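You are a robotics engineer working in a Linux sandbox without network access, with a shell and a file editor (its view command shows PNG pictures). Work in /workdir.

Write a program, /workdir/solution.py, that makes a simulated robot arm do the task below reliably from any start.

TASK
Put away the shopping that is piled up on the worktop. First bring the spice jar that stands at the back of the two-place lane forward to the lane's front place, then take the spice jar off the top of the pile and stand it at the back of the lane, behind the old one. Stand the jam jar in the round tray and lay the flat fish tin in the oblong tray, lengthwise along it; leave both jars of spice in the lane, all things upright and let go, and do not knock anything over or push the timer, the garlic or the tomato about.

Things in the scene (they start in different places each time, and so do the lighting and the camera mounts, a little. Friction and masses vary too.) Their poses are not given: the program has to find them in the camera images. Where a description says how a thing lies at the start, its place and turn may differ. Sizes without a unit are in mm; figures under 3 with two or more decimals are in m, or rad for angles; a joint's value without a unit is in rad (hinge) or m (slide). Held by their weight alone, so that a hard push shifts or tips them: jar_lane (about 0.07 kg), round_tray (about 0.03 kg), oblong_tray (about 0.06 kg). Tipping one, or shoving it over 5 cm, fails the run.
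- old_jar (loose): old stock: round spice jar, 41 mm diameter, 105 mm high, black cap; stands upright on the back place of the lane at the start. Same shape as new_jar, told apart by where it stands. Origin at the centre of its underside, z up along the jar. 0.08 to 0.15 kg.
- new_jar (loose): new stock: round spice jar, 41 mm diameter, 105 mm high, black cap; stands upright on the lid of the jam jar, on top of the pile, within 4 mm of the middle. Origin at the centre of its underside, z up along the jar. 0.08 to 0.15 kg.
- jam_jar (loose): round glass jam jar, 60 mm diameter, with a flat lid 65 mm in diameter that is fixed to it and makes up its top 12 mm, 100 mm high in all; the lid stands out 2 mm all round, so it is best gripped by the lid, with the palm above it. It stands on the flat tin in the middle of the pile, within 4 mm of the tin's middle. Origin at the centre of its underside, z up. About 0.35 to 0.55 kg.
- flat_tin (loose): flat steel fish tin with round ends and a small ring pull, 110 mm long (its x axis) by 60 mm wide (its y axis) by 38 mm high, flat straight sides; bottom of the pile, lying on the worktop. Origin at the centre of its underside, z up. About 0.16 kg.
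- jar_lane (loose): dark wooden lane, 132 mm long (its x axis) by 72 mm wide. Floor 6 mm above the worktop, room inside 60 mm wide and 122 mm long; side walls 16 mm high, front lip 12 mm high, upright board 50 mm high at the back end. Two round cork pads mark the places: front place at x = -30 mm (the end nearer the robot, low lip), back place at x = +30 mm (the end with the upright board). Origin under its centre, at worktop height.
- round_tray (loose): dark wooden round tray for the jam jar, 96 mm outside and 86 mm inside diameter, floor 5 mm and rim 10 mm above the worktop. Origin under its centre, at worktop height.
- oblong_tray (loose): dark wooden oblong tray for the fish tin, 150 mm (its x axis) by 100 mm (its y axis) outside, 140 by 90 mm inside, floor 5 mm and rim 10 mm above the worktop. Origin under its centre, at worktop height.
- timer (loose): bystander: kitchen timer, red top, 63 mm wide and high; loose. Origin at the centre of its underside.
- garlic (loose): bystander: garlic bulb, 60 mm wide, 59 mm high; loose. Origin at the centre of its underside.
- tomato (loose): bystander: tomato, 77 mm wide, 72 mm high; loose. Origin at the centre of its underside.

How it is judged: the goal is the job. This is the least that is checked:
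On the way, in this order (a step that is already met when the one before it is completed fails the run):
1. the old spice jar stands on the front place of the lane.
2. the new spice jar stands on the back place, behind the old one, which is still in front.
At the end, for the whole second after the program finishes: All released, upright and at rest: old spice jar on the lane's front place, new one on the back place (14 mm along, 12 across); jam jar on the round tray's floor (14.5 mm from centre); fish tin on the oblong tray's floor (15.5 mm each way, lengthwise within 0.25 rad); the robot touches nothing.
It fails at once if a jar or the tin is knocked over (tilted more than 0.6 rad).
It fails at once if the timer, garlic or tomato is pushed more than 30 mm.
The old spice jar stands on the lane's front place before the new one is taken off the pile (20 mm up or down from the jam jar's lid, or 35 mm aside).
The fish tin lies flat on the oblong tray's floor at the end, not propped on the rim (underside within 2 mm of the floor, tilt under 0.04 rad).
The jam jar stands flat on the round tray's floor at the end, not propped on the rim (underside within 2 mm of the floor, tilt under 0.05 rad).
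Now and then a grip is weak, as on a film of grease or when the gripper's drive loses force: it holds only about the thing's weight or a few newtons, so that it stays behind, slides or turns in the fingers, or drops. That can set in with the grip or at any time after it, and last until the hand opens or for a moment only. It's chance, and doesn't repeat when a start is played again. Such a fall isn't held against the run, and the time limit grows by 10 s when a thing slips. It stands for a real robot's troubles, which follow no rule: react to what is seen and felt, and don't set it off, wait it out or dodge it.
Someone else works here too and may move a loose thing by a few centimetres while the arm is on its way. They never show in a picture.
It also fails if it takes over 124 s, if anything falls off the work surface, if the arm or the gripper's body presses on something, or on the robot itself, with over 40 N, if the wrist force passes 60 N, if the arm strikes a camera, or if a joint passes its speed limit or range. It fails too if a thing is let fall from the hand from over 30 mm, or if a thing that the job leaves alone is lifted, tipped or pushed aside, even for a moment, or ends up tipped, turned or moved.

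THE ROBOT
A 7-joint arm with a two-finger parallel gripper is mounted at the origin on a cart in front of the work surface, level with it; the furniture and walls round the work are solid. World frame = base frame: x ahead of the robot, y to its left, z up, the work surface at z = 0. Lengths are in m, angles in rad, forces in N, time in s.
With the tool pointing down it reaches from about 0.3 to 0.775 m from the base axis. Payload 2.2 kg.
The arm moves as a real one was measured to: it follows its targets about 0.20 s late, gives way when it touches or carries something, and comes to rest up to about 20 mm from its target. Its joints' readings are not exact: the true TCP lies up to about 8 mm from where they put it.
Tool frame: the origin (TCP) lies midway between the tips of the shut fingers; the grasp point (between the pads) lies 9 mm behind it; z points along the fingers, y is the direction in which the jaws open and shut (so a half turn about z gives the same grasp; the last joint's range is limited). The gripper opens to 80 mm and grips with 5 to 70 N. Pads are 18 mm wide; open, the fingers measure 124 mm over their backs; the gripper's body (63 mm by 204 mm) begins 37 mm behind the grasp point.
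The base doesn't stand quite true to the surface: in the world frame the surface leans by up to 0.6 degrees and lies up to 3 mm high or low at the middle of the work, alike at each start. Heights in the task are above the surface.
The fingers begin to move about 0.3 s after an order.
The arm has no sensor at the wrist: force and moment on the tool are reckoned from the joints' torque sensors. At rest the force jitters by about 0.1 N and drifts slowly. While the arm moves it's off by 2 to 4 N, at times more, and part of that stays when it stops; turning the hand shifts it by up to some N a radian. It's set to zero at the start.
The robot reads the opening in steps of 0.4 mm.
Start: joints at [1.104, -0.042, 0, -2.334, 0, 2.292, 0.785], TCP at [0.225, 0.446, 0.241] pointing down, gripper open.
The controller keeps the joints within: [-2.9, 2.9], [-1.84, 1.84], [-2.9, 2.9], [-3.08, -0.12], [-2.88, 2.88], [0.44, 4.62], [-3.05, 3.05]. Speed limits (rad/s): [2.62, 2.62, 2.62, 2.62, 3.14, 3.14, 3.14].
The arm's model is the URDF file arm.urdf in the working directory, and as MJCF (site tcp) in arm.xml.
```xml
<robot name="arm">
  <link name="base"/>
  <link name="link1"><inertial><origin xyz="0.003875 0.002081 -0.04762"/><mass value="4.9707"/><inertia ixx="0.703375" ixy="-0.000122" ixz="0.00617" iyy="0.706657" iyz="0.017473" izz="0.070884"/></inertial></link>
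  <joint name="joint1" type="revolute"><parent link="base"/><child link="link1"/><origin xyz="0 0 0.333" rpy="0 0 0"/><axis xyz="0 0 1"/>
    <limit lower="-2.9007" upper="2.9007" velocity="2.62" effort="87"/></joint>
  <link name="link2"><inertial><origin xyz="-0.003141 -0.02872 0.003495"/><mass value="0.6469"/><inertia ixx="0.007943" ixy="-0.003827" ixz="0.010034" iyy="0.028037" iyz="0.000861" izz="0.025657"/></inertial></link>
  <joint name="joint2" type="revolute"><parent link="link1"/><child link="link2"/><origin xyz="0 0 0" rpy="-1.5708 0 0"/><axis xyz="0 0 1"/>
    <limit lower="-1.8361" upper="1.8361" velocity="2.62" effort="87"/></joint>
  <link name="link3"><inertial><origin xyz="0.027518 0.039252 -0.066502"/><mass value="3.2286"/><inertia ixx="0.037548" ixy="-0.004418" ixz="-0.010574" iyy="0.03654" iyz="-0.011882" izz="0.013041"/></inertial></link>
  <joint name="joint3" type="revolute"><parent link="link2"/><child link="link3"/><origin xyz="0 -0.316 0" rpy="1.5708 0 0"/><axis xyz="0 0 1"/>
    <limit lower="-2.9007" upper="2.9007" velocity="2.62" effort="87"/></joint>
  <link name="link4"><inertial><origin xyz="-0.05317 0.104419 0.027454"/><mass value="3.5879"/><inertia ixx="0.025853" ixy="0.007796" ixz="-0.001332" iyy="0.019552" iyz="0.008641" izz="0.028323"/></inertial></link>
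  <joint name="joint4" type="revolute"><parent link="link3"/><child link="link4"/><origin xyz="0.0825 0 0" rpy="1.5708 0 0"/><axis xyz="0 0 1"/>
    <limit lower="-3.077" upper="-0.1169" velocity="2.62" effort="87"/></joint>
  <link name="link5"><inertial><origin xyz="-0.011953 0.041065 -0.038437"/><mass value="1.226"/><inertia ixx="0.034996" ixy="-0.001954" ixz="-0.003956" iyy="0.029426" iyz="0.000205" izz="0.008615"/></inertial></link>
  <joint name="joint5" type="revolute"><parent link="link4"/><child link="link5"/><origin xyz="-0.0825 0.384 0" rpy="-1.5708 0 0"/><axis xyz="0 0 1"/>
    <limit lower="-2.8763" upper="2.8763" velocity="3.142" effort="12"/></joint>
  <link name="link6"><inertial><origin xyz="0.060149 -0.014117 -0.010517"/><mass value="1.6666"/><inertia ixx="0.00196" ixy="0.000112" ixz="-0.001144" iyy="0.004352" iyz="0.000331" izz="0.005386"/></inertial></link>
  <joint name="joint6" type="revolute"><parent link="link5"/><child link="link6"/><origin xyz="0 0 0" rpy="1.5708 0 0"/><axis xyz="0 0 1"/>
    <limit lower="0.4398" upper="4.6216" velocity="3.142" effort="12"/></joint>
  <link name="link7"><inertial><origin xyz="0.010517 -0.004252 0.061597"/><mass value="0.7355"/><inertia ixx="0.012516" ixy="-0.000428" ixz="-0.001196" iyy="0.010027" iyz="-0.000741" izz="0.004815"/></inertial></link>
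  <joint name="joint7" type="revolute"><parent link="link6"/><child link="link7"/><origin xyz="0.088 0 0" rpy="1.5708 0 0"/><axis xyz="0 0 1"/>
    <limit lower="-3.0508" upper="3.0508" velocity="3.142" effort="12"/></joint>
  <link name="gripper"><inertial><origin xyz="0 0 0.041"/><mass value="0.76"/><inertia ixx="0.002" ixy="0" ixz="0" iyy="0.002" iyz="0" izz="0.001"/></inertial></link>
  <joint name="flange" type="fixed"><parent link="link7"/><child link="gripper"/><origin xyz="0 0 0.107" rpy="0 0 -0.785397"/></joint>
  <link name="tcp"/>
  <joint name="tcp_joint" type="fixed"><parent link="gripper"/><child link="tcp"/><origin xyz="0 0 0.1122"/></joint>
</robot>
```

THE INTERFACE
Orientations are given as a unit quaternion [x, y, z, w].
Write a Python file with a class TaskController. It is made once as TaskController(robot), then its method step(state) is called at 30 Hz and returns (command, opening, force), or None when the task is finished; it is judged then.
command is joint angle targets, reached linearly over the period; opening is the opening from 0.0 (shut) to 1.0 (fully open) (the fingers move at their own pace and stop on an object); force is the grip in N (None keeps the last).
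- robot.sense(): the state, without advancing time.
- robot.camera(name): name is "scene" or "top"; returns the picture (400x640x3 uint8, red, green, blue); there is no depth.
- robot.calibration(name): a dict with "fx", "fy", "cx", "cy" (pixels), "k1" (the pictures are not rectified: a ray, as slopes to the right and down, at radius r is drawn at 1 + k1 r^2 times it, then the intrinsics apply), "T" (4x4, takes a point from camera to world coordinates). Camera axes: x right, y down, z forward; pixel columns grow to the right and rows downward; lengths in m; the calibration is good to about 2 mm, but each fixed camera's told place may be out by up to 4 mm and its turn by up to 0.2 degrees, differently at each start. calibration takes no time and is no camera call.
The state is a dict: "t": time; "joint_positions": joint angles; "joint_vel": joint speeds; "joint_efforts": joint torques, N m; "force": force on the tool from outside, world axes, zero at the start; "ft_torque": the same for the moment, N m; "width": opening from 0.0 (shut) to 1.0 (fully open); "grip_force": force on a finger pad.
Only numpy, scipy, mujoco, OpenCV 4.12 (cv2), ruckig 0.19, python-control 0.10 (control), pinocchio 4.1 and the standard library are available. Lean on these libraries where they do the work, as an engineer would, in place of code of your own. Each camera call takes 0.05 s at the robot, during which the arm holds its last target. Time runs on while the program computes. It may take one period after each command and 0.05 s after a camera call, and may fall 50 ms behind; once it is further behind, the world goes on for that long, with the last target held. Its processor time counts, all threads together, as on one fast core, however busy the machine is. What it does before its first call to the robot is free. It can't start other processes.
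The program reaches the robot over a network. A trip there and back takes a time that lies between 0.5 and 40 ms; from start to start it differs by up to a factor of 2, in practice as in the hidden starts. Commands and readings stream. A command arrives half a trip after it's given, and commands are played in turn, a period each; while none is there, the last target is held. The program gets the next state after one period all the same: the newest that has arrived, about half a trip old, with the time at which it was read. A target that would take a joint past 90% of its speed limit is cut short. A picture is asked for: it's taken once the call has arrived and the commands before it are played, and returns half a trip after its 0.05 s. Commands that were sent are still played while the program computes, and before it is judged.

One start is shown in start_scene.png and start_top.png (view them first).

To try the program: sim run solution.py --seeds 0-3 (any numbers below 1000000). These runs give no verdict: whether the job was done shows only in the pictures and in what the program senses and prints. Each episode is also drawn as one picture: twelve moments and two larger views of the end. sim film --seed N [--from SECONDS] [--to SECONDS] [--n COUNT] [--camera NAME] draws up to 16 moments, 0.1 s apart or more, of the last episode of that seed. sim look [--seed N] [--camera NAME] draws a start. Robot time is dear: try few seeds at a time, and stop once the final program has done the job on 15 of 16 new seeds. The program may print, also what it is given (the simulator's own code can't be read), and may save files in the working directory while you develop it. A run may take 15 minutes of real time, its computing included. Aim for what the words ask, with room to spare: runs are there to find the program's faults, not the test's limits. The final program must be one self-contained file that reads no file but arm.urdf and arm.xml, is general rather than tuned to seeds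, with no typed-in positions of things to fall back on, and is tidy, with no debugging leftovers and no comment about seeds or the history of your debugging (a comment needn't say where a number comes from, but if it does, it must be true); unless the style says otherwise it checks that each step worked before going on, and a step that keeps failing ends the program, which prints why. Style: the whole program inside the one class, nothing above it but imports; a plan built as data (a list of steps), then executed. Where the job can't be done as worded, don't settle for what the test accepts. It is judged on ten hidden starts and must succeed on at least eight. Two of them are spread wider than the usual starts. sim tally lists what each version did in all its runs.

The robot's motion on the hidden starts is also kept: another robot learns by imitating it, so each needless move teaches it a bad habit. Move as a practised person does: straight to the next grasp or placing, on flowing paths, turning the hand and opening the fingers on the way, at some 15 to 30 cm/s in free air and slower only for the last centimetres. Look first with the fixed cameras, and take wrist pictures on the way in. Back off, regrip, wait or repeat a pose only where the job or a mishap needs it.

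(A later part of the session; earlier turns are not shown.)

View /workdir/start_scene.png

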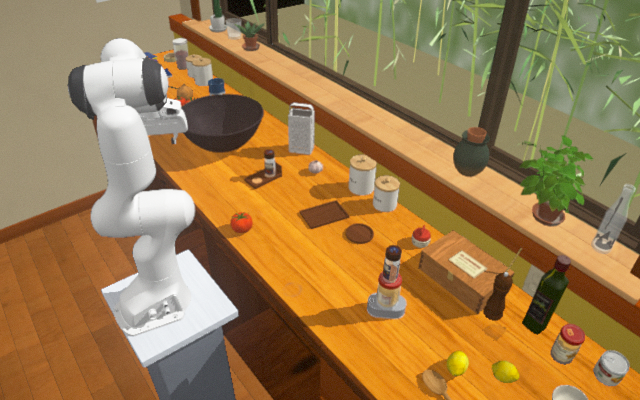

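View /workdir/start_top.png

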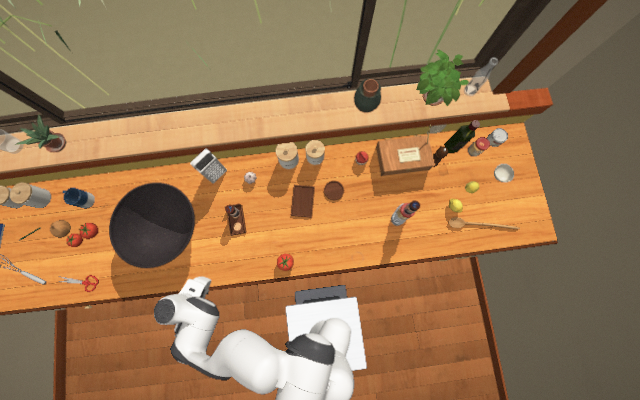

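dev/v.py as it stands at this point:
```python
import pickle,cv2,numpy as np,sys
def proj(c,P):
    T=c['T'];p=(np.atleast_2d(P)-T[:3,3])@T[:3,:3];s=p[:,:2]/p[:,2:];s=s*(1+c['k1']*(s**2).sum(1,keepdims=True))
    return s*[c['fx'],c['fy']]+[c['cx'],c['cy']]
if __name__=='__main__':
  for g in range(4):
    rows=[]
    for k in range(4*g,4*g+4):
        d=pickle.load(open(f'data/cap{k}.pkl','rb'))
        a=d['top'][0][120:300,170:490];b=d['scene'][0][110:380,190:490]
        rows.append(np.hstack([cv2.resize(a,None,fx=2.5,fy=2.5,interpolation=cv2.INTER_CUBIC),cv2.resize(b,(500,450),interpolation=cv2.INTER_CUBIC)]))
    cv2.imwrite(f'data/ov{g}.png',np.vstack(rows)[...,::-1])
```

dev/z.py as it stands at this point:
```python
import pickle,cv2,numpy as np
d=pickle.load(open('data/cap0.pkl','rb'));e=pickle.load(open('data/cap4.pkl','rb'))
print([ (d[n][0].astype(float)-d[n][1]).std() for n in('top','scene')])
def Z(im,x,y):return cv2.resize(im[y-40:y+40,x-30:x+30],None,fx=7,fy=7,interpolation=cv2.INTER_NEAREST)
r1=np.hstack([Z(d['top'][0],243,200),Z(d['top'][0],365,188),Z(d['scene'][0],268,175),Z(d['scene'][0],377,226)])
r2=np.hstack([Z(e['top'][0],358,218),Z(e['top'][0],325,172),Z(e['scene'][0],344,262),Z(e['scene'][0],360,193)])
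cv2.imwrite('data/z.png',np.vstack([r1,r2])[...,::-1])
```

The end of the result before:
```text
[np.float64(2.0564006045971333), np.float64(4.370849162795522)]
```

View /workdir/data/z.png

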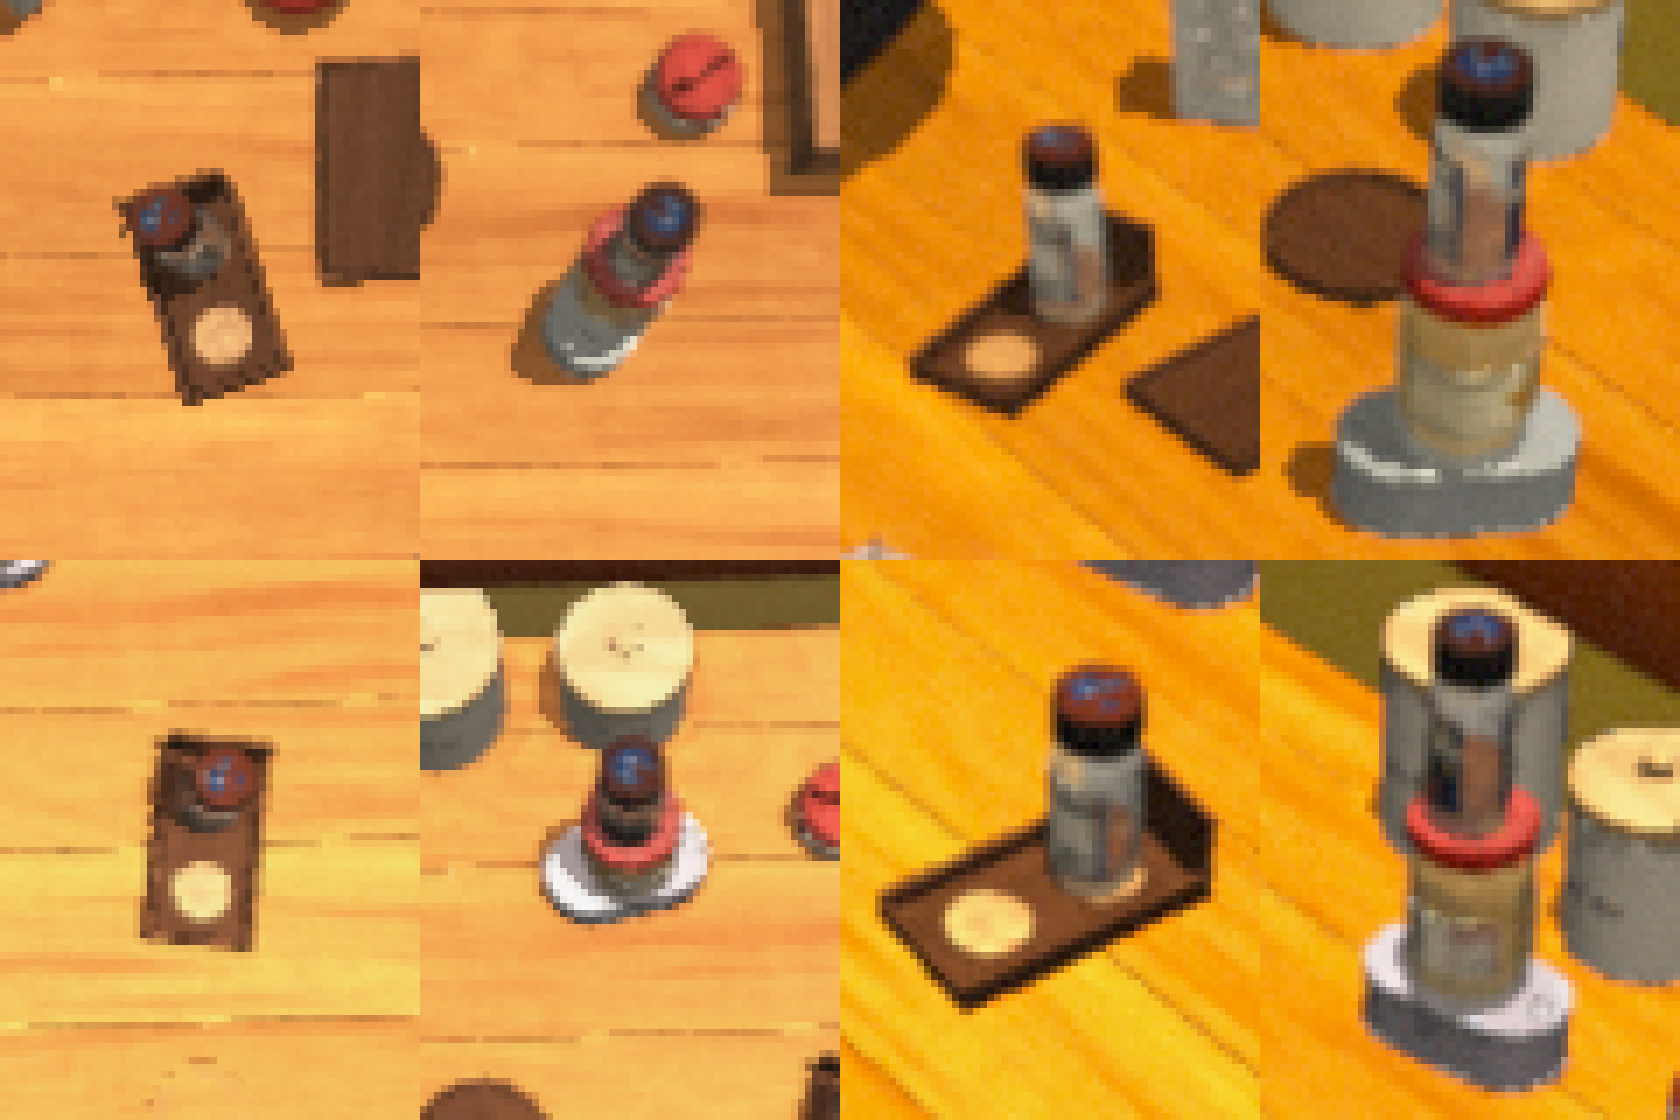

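```bash
cd /workdir; cat > dev/ident.py <<'E'
import numpy as np, pickle, mujoco, os
from scipy.spatial.transform import Rotation as R
class TaskController:
    def __init__(s, robot):
        s.r=robot; s.m=mujoco.MjModel.from_xml_path('arm.xml'); s.d=mujoco.MjData(s.m); s.g=None; s.log=[]; s.pics=[]
    def fk(s,q):
        s.d.qpos[:]=q; mujoco.mj_kinematics(s.m,s.d); mujoco.mj_comPos(s.m,s.d)
        J=np.zeros((6,7)); mujoco.mj_jacSite(s.m,s.d,J[:3],J[3:],0)
        return s.d.site_xpos[0].copy(), s.d.site_xmat[0].reshape(3,3).copy(), J
    def ik(s,p,yaw,q):
        Rd=R.from_euler('xz',[np.pi,yaw]).as_matrix(); q=q.copy()
        for i in range(4):
            a,b,J=s.fk(q); e=np.r_[p-a,R.from_matrix(Rd@b.T).as_rotvec()]
            J=np.vstack([J,np.eye(7)[2]]); q+=np.linalg.solve(J,np.r_[e,-q[2]])
        return q
    def run(s):
        q=s.s['joint_positions'].copy(); p,Rm,_=s.fk(q); cur=np.r_[p,np.arctan2(Rm[1,0],Rm[0,0])]
        def pic():
            s.pics.append({'s':s.r.sense(),**{n:s.r.camera(n) for n in('scene','top')}})
        pic(); op=1.
        for tgt,T,o in [([.4,.3,.32,.5],1.2,1),([.58,.15,.15,0],1.5,1),([.58,.15,.08,0],1.2,1),([.58,.17,.08,0],.6,1),([.58,.17,.15,1.5],1.5,1),([.55,0,.32,-.8],1.6,.5),([.45,-.3,.33,0],1.6,1),([.62,-.25,.3,-1.2],1.3,0),([.45,.3,.3,0],2.5,1)]:
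            tgt=np.array(tgt,float); n=int(T*30)
            for i in range(1,n+22):
                u=min(1,i/n); u=u**3*(10-15*u+6*u*u); x=cur+(tgt-cur)*u
                q=s.ik(x[:3],x[3],q); s.log.append((s.s,q,o)); yield q,o,20.
            cur=tgt; pic()
        pickle.dump((s.log,s.pics,{n:s.r.calibration(n) for n in('scene','top')}),open('data/id%d.pkl'%len([f for f in os.listdir('data') if f.startswith('id')]),'wb'))
    def step(s,st):
        s.s=st
        if s.g is None: s.g=s.run()
        return next(s.g,None)
E
sim run dev/ident.py --seeds 10; cat > dev/z.py <<'E'
import pickle,cv2,numpy as np,sys
sys.path.insert(0,'dev')
from ident import TaskController as T
from v import proj
t=T(None)
log,pics,cal=pickle.load(open('data/id0.pkl','rb'))
out=[]
for P in pics:
    p,Rm,_=t.fk(P['s']['joint_positions']);o=[]
    for n in('scene','top'):
        u=proj(cal[n],p-Rm[:,2]*.04)[0];x,y=u.astype(int)
        im=cv2.resize(P[n][y-45:y+45,x-50:x+50],None,fx=4,fy=4,interpolation=cv2.INTER_CUBIC)
        w=P['s']['width']*.04
        for a in([0,w,0],[0,-w,0]):
            v=(proj(cal[n],p+Rm@a)[0]-[x-50,y-45]+.5)*4-.5;cv2.circle(im,tuple(v.round().astype(int)),2,(0,255,0),-1)
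        o.append(im)
    out.append(np.hstack(o))
cv2.imwrite('data/z.png',np.vstack([np.hstack(out[i:i+2]) for i in range(0,10,2)])[...,::-1])
E
python dev/z.py
```

View /workdir/data/z.png

```text
seed 10: ran (22.19 s, 0.29 s of it while the program computed)
  peaks (forces smoothed over 0.04 s; joint_speed as a share of its limit): {'wrist_N': 1.58, 'joint_speed': 0.63}
seed 10 drawn, picture: /workdir/pics/film_17_10.png
1 run
```

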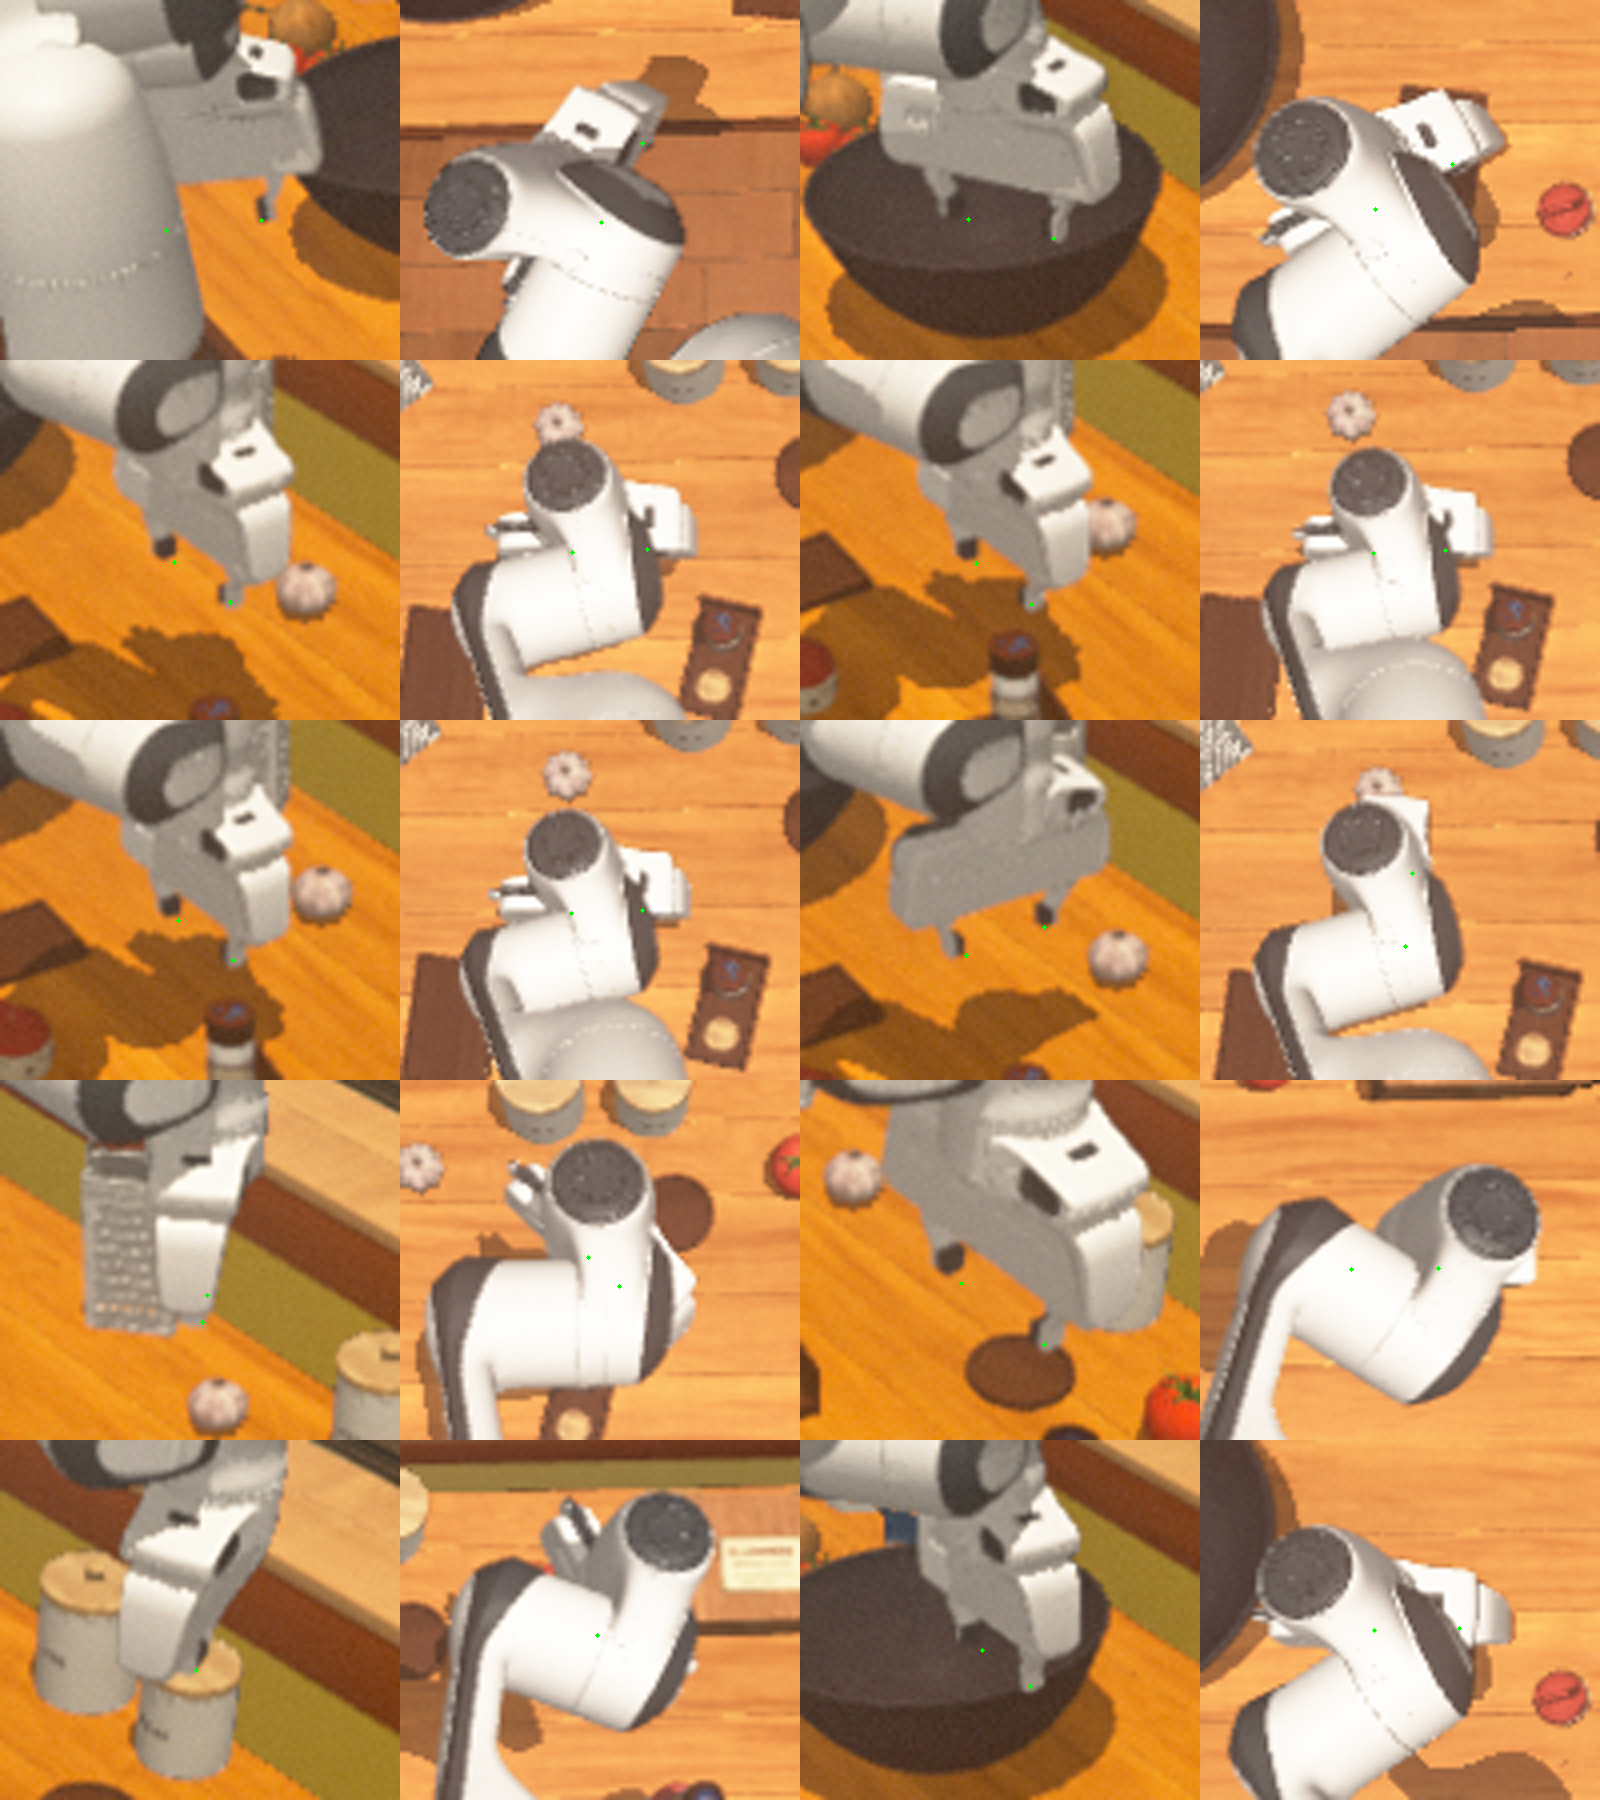

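```bash
cd /workdir; cat > dev/plot.py <<'E'
import cv2,numpy as np
def plot(panels,fn,W=1600,H=220):
    ims=[]
    cols=[(0,0,220),(0,150,0),(220,0,0),(0,160,200),(200,0,200),(160,160,0),(0,0,0)]
    for name,t,Y in panels:
        Y=np.asarray(Y).reshape(len(t),-1);im=np.full((H,W,3),255,np.uint8);lo,hi=Y.min(),Y.max()+1e-9
        X=(t-t[0])/(t[-1]-t[0])*(W-1)
        for k in range(int(t[0])+1,int(t[-1])+1):
            x=int((k-t[0])/(t[-1]-t[0])*(W-1));cv2.line(im,(x,0),(x,H),(230,230,230));cv2.putText(im,str(k),(x,H-3),0,.35,(0,0,0))
        f=lambda y:(H-12)-(y-lo)/(hi-lo)*(H-24)
        cv2.line(im,(0,int(f(0))),(W,int(f(0))),(180,180,180))
        for j in range(Y.shape[1]):cv2.polylines(im,[np.c_[X,f(Y[:,j])].astype(np.int32)],False,cols[j%7],1,cv2.LINE_AA)
        cv2.putText(im,f'{name} [{lo:.3g},{hi:.3g}]',(5,14),0,.5,(0,0,0));cv2.line(im,(0,H-1),(W,H-1),(0,0,0));ims.append(im)
    cv2.imwrite(fn,np.vstack(ims))
E
cat > dev/dyn.py <<'E'
import pickle,numpy as np,sys,mujoco
sys.path.insert(0,'dev')
from ident import TaskController as T
from plot import plot
np.set_printoptions(precision=3,suppress=True,linewidth=150)
c=T(None)
log,pics,cal=pickle.load(open('data/id0.pkl','rb'))
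t=np.array([l[0]['t'] for l in log]);q=np.array([l[0]['joint_positions'] for l in log]);u=np.array([l[1] for l in log]);qd=np.array([l[0]['joint_vel'] for l in log]);tau=np.array([l[0]['joint_efforts'] for l in log])
F=np.array([l[0]['force'] for l in log]);w=np.array([[l[0]['width'],l[2]] for l in log])
p=np.array([c.fk(x)[0] for x in q]);pu=np.array([c.fk(x)[0] for x in u])
ud=np.array([np.interp(t-.25,t,u[:,j]) for j in range(7)]).T
pd=np.array([c.fk(x)[0] for x in ud])
plot([('p',t,np.c_[p,pu]),('p-pdelayed',t,p-pd),('q-u delayed',t,q-ud),('qd',t,qd),('F',t,F),('w',t,w)],'data/z.png',H=260)
print(np.diff(t)[:70])
for i in np.where(np.diff(t)>.08)[0]:print(t[i],(u-q)[i]*1000,(pu-p)[i]*1000)
for j in range(7):
  best=[]
  for D in np.arange(0,.2,.01):
    uj=np.interp(t-D,t,u[:,j]);m=abs(qd[:,j])>.03
    qdd=np.gradient(qd[:,j],t)
    A=np.c_[qd[:,j],np.sign(qd[:,j]),qdd,np.ones(len(t))][m]
    if m.sum()<10:continue
    x,r,*_=np.linalg.lstsq(A,(uj-q[:,j])[m]);best.append((np.sqrt(r[0]/m.sum())*1000,D,x))
  if best:print(j,min(best,key=lambda b:b[0]))
E
python dev/dyn.py
```

View /workdir/data/z.png

```text
[0.15  0.033 0.033 0.033 0.033 0.033 0.033 0.033 0.033 0.033 0.033 0.033 0.033 0.033 0.033 0.033 0.033 0.033 0.033 0.033 0.033 0.033 0.033 0.033
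 0.033 0.033 0.033 0.033 0.033 0.033 0.033 0.033 0.033 0.033 0.033 0.033 0.033 0.033 0.033 0.033 0.033 0.033 0.033 0.033 0.033 0.033 0.033 0.033
 0.033 0.033 0.033 0.033 0.033 0.033 0.033 0.033 0.033 0.167 0.033 0.033 0.033 0.033 0.033 0.033 0.033 0.033 0.033 0.033 0.033 0.033]
0.0 [ 0.012 -3.542 -0.102 -6.098 -0.014  9.924  0.044] [ 0.036 -0.03   0.017]
2.0167 [ -5.471   0.658  11.034  23.403  -0.012 -23.859  17.622] [0.604 3.799 8.369]
4.35 [-6.495  4.819 10.686 16.9   -0.008  4.849 16.297] [6.842 4.636 4.369]
6.375 [-6.452  5.087 10.573 14.138 -0.012 11.743 15.886] [7.229 4.934 3.192]
7.8083 [ 1.274  8.676  2.036 20.038 -0.005  2.329 15.746] [7.189 4.267 2.464]
10.1333 [  1.24  -17.116   2.027   4.098  -0.006 -22.938 -13.235] [-0.54   1.956  9.99 ]
12.5667 [ -6.495 -18.523   6.415  -3.237  -0.015 -13.131  14.228] [-3.641 -0.044  7.566]
14.9917 [-10.018  10.108   9.607  31.94   -0.001 -25.617 -15.199] [ 3.791 -2.801  7.195]
17.125 [  0.878  11.717  -0.71   35.919  -0.011 -25.466  14.565] [ 4.455 -1.654  6.925]
0 (np.float64(2.6106968975302687), np.float64(0.16), array([ 0.067,  0.006,  0.003, -0.002]))
1 (np.float64(8.323638030436578), np.float64(0.19), array([ 0.11 ,  0.012,  0.003, -0.01 ]))
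2 (np.float64(0.9810939783728573), np.float64(0.0), array([ 0.121, -0.004,  0.01 ,  0.007]))
3 (np.float64(9.64334452578721), np.float64(0.16), array([0.165, 0.019, 0.002, 0.   ]))
5 (np.float64(8.413851831802672), np.float64(0.0), array([ 0.155,  0.031,  0.024, -0.002]))
6 (np.float64(15.36420393118905), np.float64(0.12), array([0.131, 0.017, 0.002, 0.003]))
```

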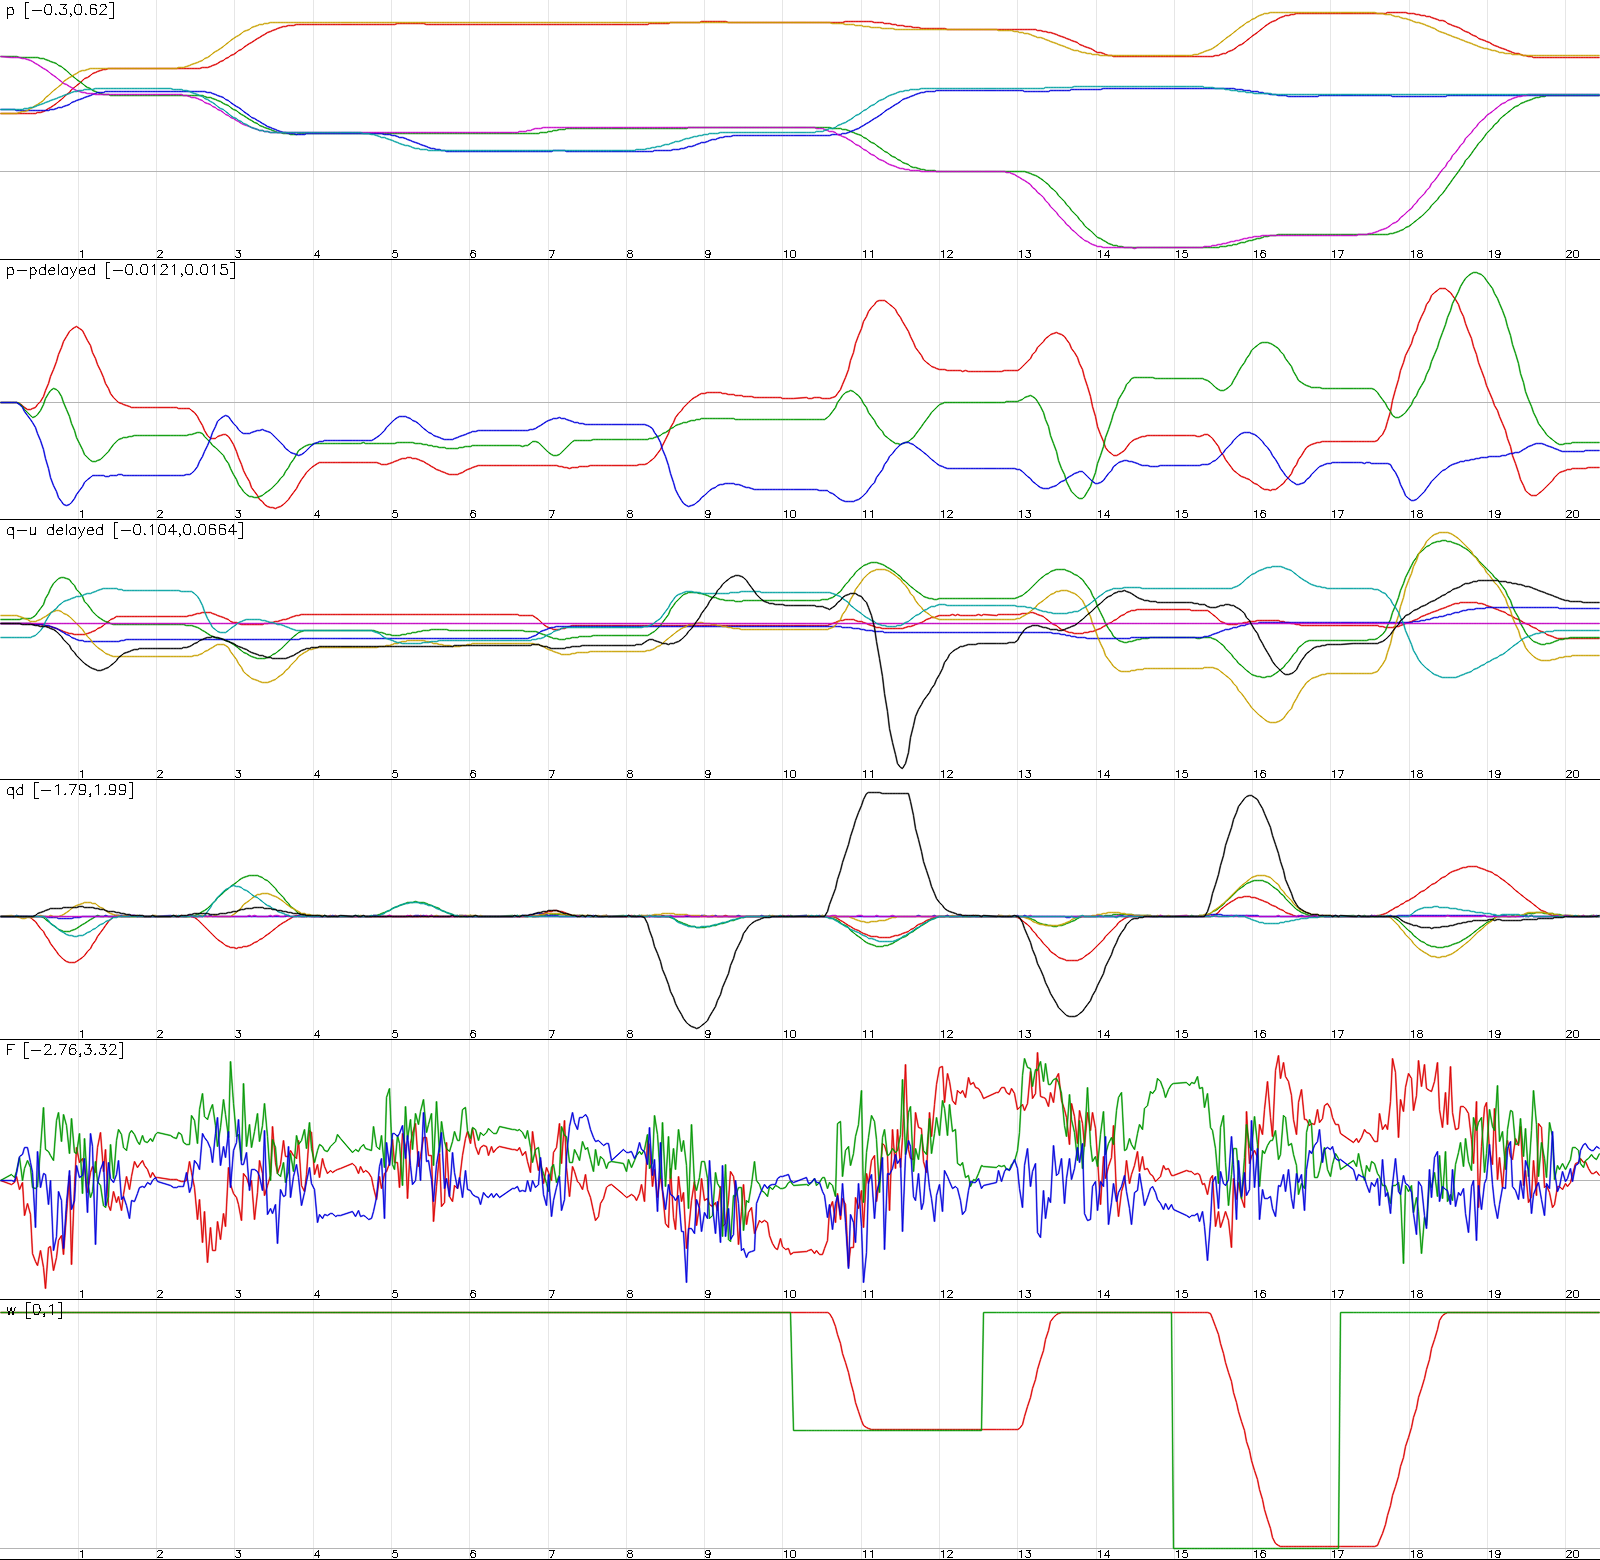

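```bash
cd /workdir; cat > dev/dyn2.py <<'E'
import pickle,numpy as np,sys,mujoco
sys.path.insert(0,'dev')
from ident import TaskController as T
from plot import plot
np.set_printoptions(precision=3,suppress=True,linewidth=150)
c=T(None)
log,pics,cal=pickle.load(open('data/id0.pkl','rb'))
t=np.array([l[0]['t'] for l in log]);q=np.array([l[0]['joint_positions'] for l in log]);u=np.array([l[1] for l in log]);qd=np.array([l[0]['joint_vel'] for l in log]);tau=np.array([l[0]['joint_efforts'] for l in log])
qd=np.gradient(q,t,axis=0);qdd=np.gradient(qd,t,axis=0)
Kq=np.diag([40,30,50,25,35,25,10.]);Dq=np.diag([4,6,5,5,3,2,1.]);Kx=np.diag([400,400,400,15,15,15.]);Dx=np.diag([37,37,37,2,2,2.])
Js=[];I=[];G=[]
for i in range(len(t)):
    J=c.fk(q[i])[2];Js.append(J);c.d.qvel[:]=0;c.d.qacc[:]=0;mujoco.mj_inverse(c.m,c.d);g=c.d.qfrc_inverse.copy()
    c.d.qvel[:]=qd[i];c.d.qacc[:]=qdd[i];mujoco.mj_inverse(c.m,c.d);I.append(c.d.qfrc_inverse-g);G.append(g)
Js=np.array(Js);I=np.array(I);G=np.array(G)
for kx in (400,750):
 Kx[:3,:3]=np.eye(3)*kx
 K=Kq+np.einsum('nai,ab,nbj->nij',Js,Kx,Js);D=Dq+np.einsum('nai,ab,nbj->nij',Js,Dx,Js)
 for dl in (.04,.06,.08,.1,.12,.14):
  ud=np.array([np.interp(t-dl,t,u[:,j]) for j in range(7)]).T
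  r=np.einsum('nij,nj->ni',K,ud-q)-np.einsum('nij,nj->ni',D,qd)-I
  o=[];X=[]
  for j in (0,1,3,5,6):
    m=(abs(qd[:,j])>.03)&(abs(qd[:,j])<1.8);A=np.c_[qd[:,j],np.sign(qd[:,j]),np.ones(len(t))][m];x,rr,*_=np.linalg.lstsq(A,r[m,j]);o.append(np.sqrt(rr[0]/m.sum()));X.append(x)
  print(kx,dl,np.array(o),*X)
  if kx==400 and dl==.08:plot([(f'j{j}',t,np.c_[r[:,j],qd[:,j],(tau-G-I)[:,j]]) for j in range(7)],'data/z.png')
E
python dev/dyn2.py
```

View /workdir/data/z.png

```text
400 0.04 [2.141 1.25  0.889 0.678 0.737] [11.718  1.563 -0.037] [ 3.627  1.491 -2.254] [5.676 0.802 2.049] [4.989 0.075 0.571] [ 1.727  0.705 -0.001]
400 0.06 [1.533 0.94  0.645 0.595 0.53 ] [ 9.069  1.33  -0.042] [ 2.812  1.322 -2.228] [4.675 0.874 1.966] [4.376 0.153 0.558] [ 1.357  0.611 -0.006]
400 0.08 [0.976 0.642 0.426 0.513 0.338] [ 6.329  1.12  -0.043] [ 1.936  1.16  -2.202] [3.643 0.945 1.887] [3.744 0.234 0.547] [ 0.978  0.519 -0.009]
400 0.1 [0.473 0.362 0.272 0.432 0.154] [ 3.542  0.92  -0.04 ] [ 1.03   1.001 -2.175] [2.594 1.015 1.811] [3.102 0.318 0.537] [ 0.594  0.43  -0.012]
400 0.12 [0.263 0.177 0.301 0.352 0.025] [ 0.645  0.746 -0.032] [ 0.039  0.852 -2.148] [1.506 1.081 1.741] [2.435 0.407 0.528] [ 0.2    0.344 -0.014]
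400 0.14 [0.595 0.308 0.466 0.278 0.164] [-2.278  0.578 -0.023] [-0.977  0.707 -2.121] [0.409 1.145 1.675] [1.761 0.497 0.52 ] [-0.197  0.26  -0.014]
750 0.04 [4.212 3.631 2.14  1.866 0.737] [27.614  2.849  0.495] [ 8.231  2.945 -3.995] [12.036  0.859  3.814] [ 9.767 -1.22   0.934] [ 1.727  0.705 -0.001]
750 0.06 [3.285 3.108 1.732 1.722 0.53 ] [23.333  2.474  0.43 ] [ 7.087  2.648 -3.937] [10.516  0.999  3.66 ] [ 8.982 -1.072  0.908] [ 1.357  0.611 -0.006]
750 0.08 [2.443 2.596 1.334 1.574 0.338] [18.905  2.135  0.371] [ 5.852  2.36  -3.88 ] [8.95  1.135 3.514] [ 8.174 -0.918  0.885] [ 0.978  0.519 -0.009]
750 0.1 [1.661 2.093 0.95  1.428 0.154] [14.405  1.812  0.316] [ 4.571  2.077 -3.823] [7.362 1.271 3.371] [ 7.356 -0.761  0.864] [ 0.594  0.43  -0.012]
750 0.12 [1.054 1.607 0.597 1.277 0.025] [9.731 1.531 0.27 ] [ 3.164  1.809 -3.768] [5.722 1.399 3.241] [ 6.506 -0.593  0.846] [ 0.2    0.344 -0.014]
750 0.14 [0.689 1.144 0.353 1.13  0.164] [5.014 1.258 0.226] [ 1.719  1.545 -3.714] [4.069 1.524 3.115] [ 5.647 -0.422  0.829] [-0.197  0.26  -0.014]
```

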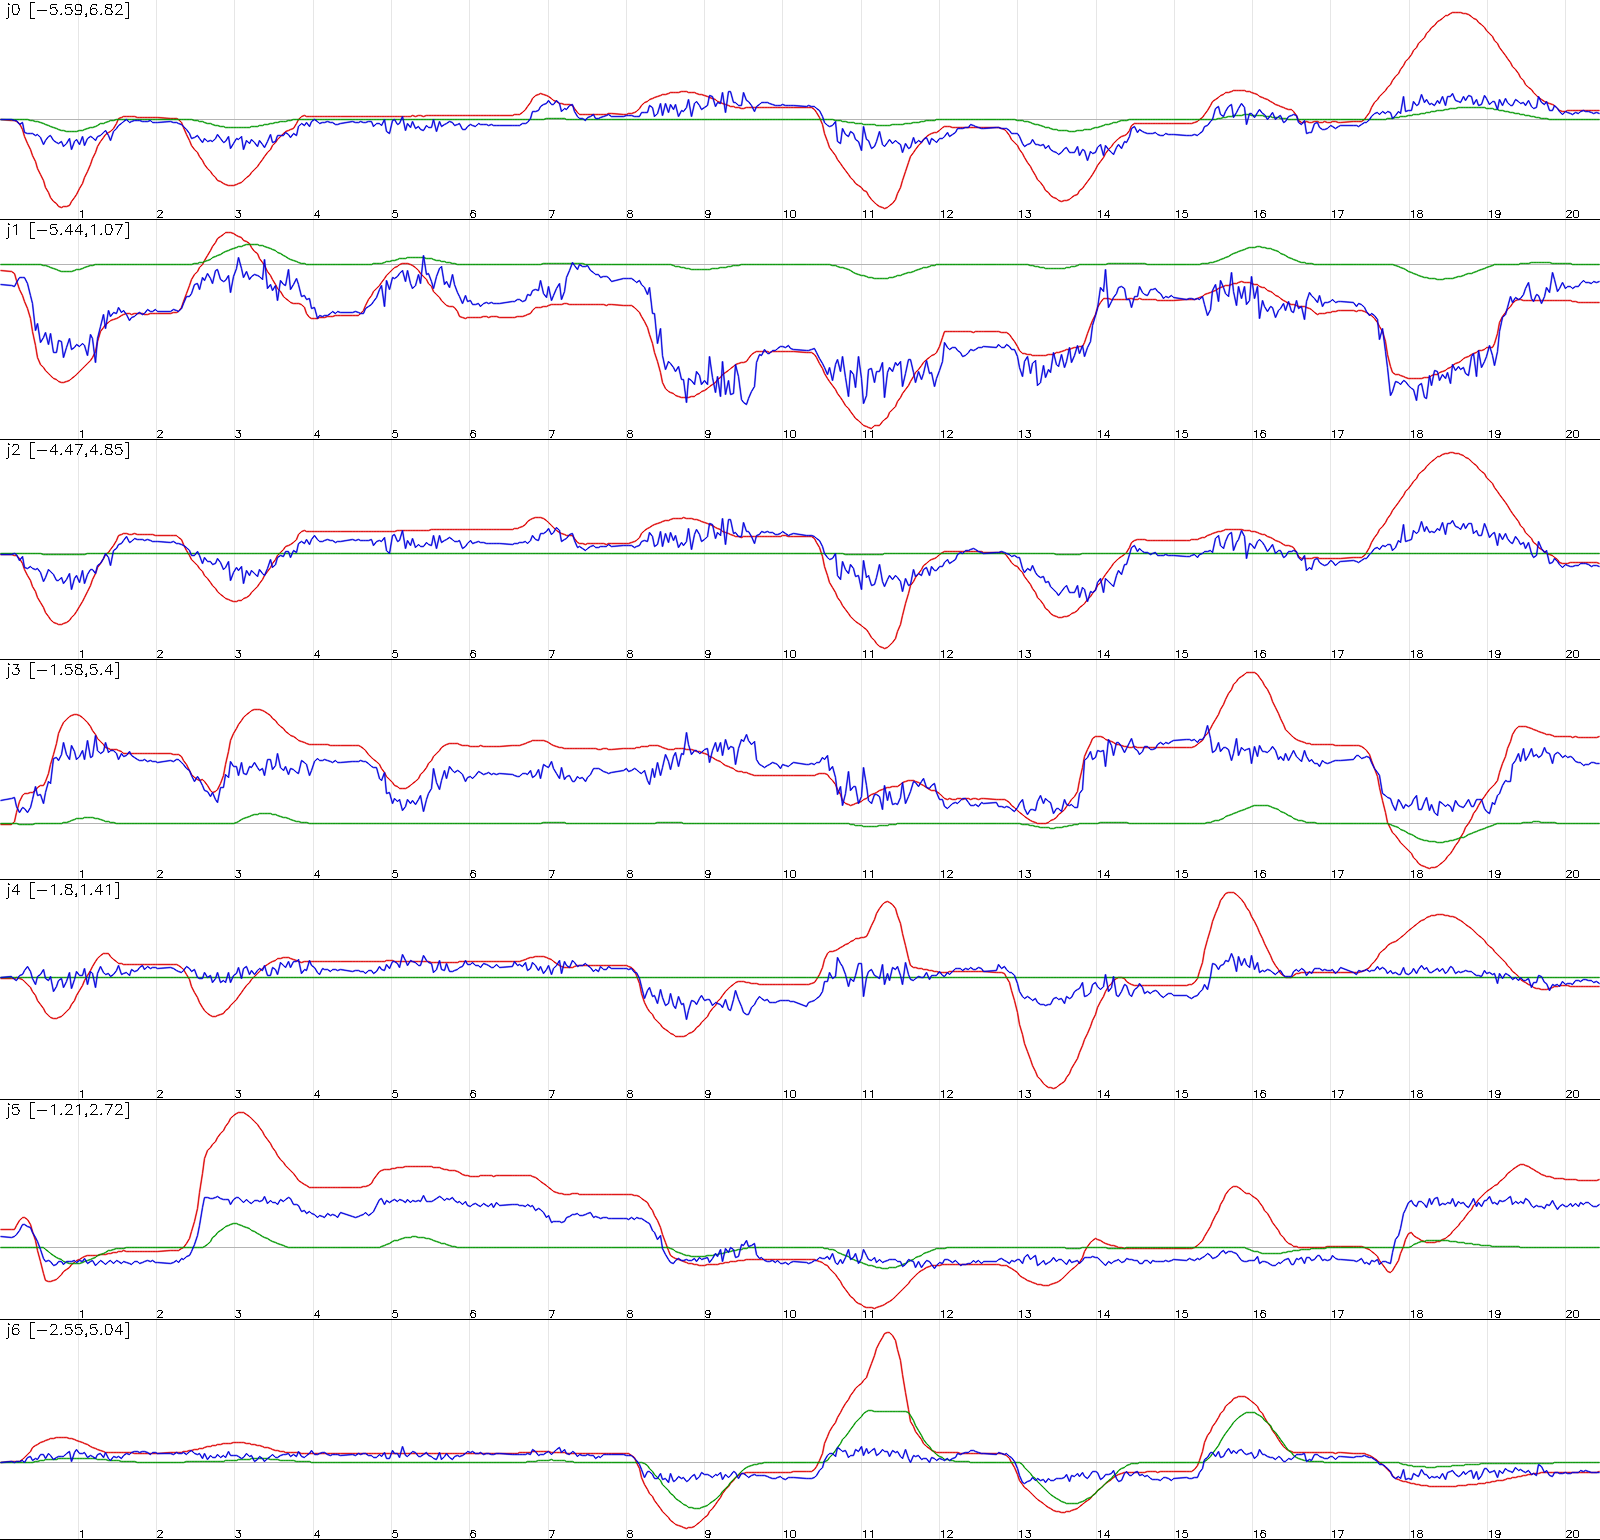

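```bash
cd /workdir; cat >> dev/dyn2.py <<'E'
print('----')
ok=abs(qd[:,6])<1.8
for dl in (.1,.11,.12,.13,.14,.15):
  ud=np.array([np.interp(t-dl,t,u[:,j]) for j in range(7)]).T;e=ud-q
  cols=[]
  for v in (e,-qd):
    for j in range(7):
        a=np.zeros_like(e);a[:,j]=v[:,j];cols.append(a)
    for s in (slice(0,3),slice(3,6)):cols.append(np.einsum('nai,naj,nj->ni',Js[:,s],Js[:,s],v))
  A=np.stack(cols,-1)[ok].reshape(-1,18);y=(tau-G)[ok].ravel()
  x,rr,*_=np.linalg.lstsq(A,y);print(dl,np.sqrt(rr/len(y)),x[:9],x[9:])
r=tau-G-I
for j in range(7):
    m=(abs(qd[:,j])>.03)
    if m.sum()>5:
      A=np.c_[qd[:,j],np.sign(qd[:,j]),np.ones(len(t)),Js[:,2,j]][m];x,rr,*_=np.linalg.lstsq(A,r[m,j]);print(j,x,rr/m.sum())
E
python dev/dyn2.py | sed -n '/----/,$p'
```

```text
----
0.1 [0.342] [  59.023   50.004   11.144   14.62  2099.356   32.559   12.33   347.597    4.956] [  7.809   9.541   1.05    4.734 -45.29    5.132   1.739  35.274   0.595]
0.11 [0.329] [  70.144   52.613   11.558   14.255 2069.974   33.208   13.243  354.858    4.804] [  8.667   9.717  -1.131   4.586 -45.024   4.933   1.753  32.77    0.521]
0.12 [0.323] [  81.93    55.075   11.75    13.635 1974.977   33.927   13.779  362.685    4.365] [  9.384   9.812  -3.454   4.394 -45.144   4.724   1.698  30.212   0.408]
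0.13 [0.326] [  93.815   57.308   11.728   12.753 1813.564   34.709   13.801  370.979    3.639] [  9.877   9.813  -5.955   4.161 -45.795   4.501   1.567  27.576   0.263]
0.14 [0.337] [ 103.011   59.094   11.526   11.823 1648.883   35.371   13.37   378.042    2.882] [  9.856   9.664  -8.291   3.913 -46.896   4.234   1.382  24.665   0.129]
0.15 [0.355] [ 110.088   60.487   11.297   10.81  1495.268   35.929   12.664  384.279    2.179] [  9.456   9.398 -10.588   3.648 -48.196   3.936   1.176  21.547   0.015]
0 [ 0.931  0.817 -0.298  0.   ] []
1 [0.215 1.322 1.907 7.107] [0.14]
2 [  5.548   1.323   0.199 441.214] [0.017]
3 [ 0.153  0.817 -0.556  4.75 ] [0.086]
5 [-0.031  0.628 -0.725 12.434] [0.005]
6 [ 0.064  0.35  -0.12  -0.   ] []
```

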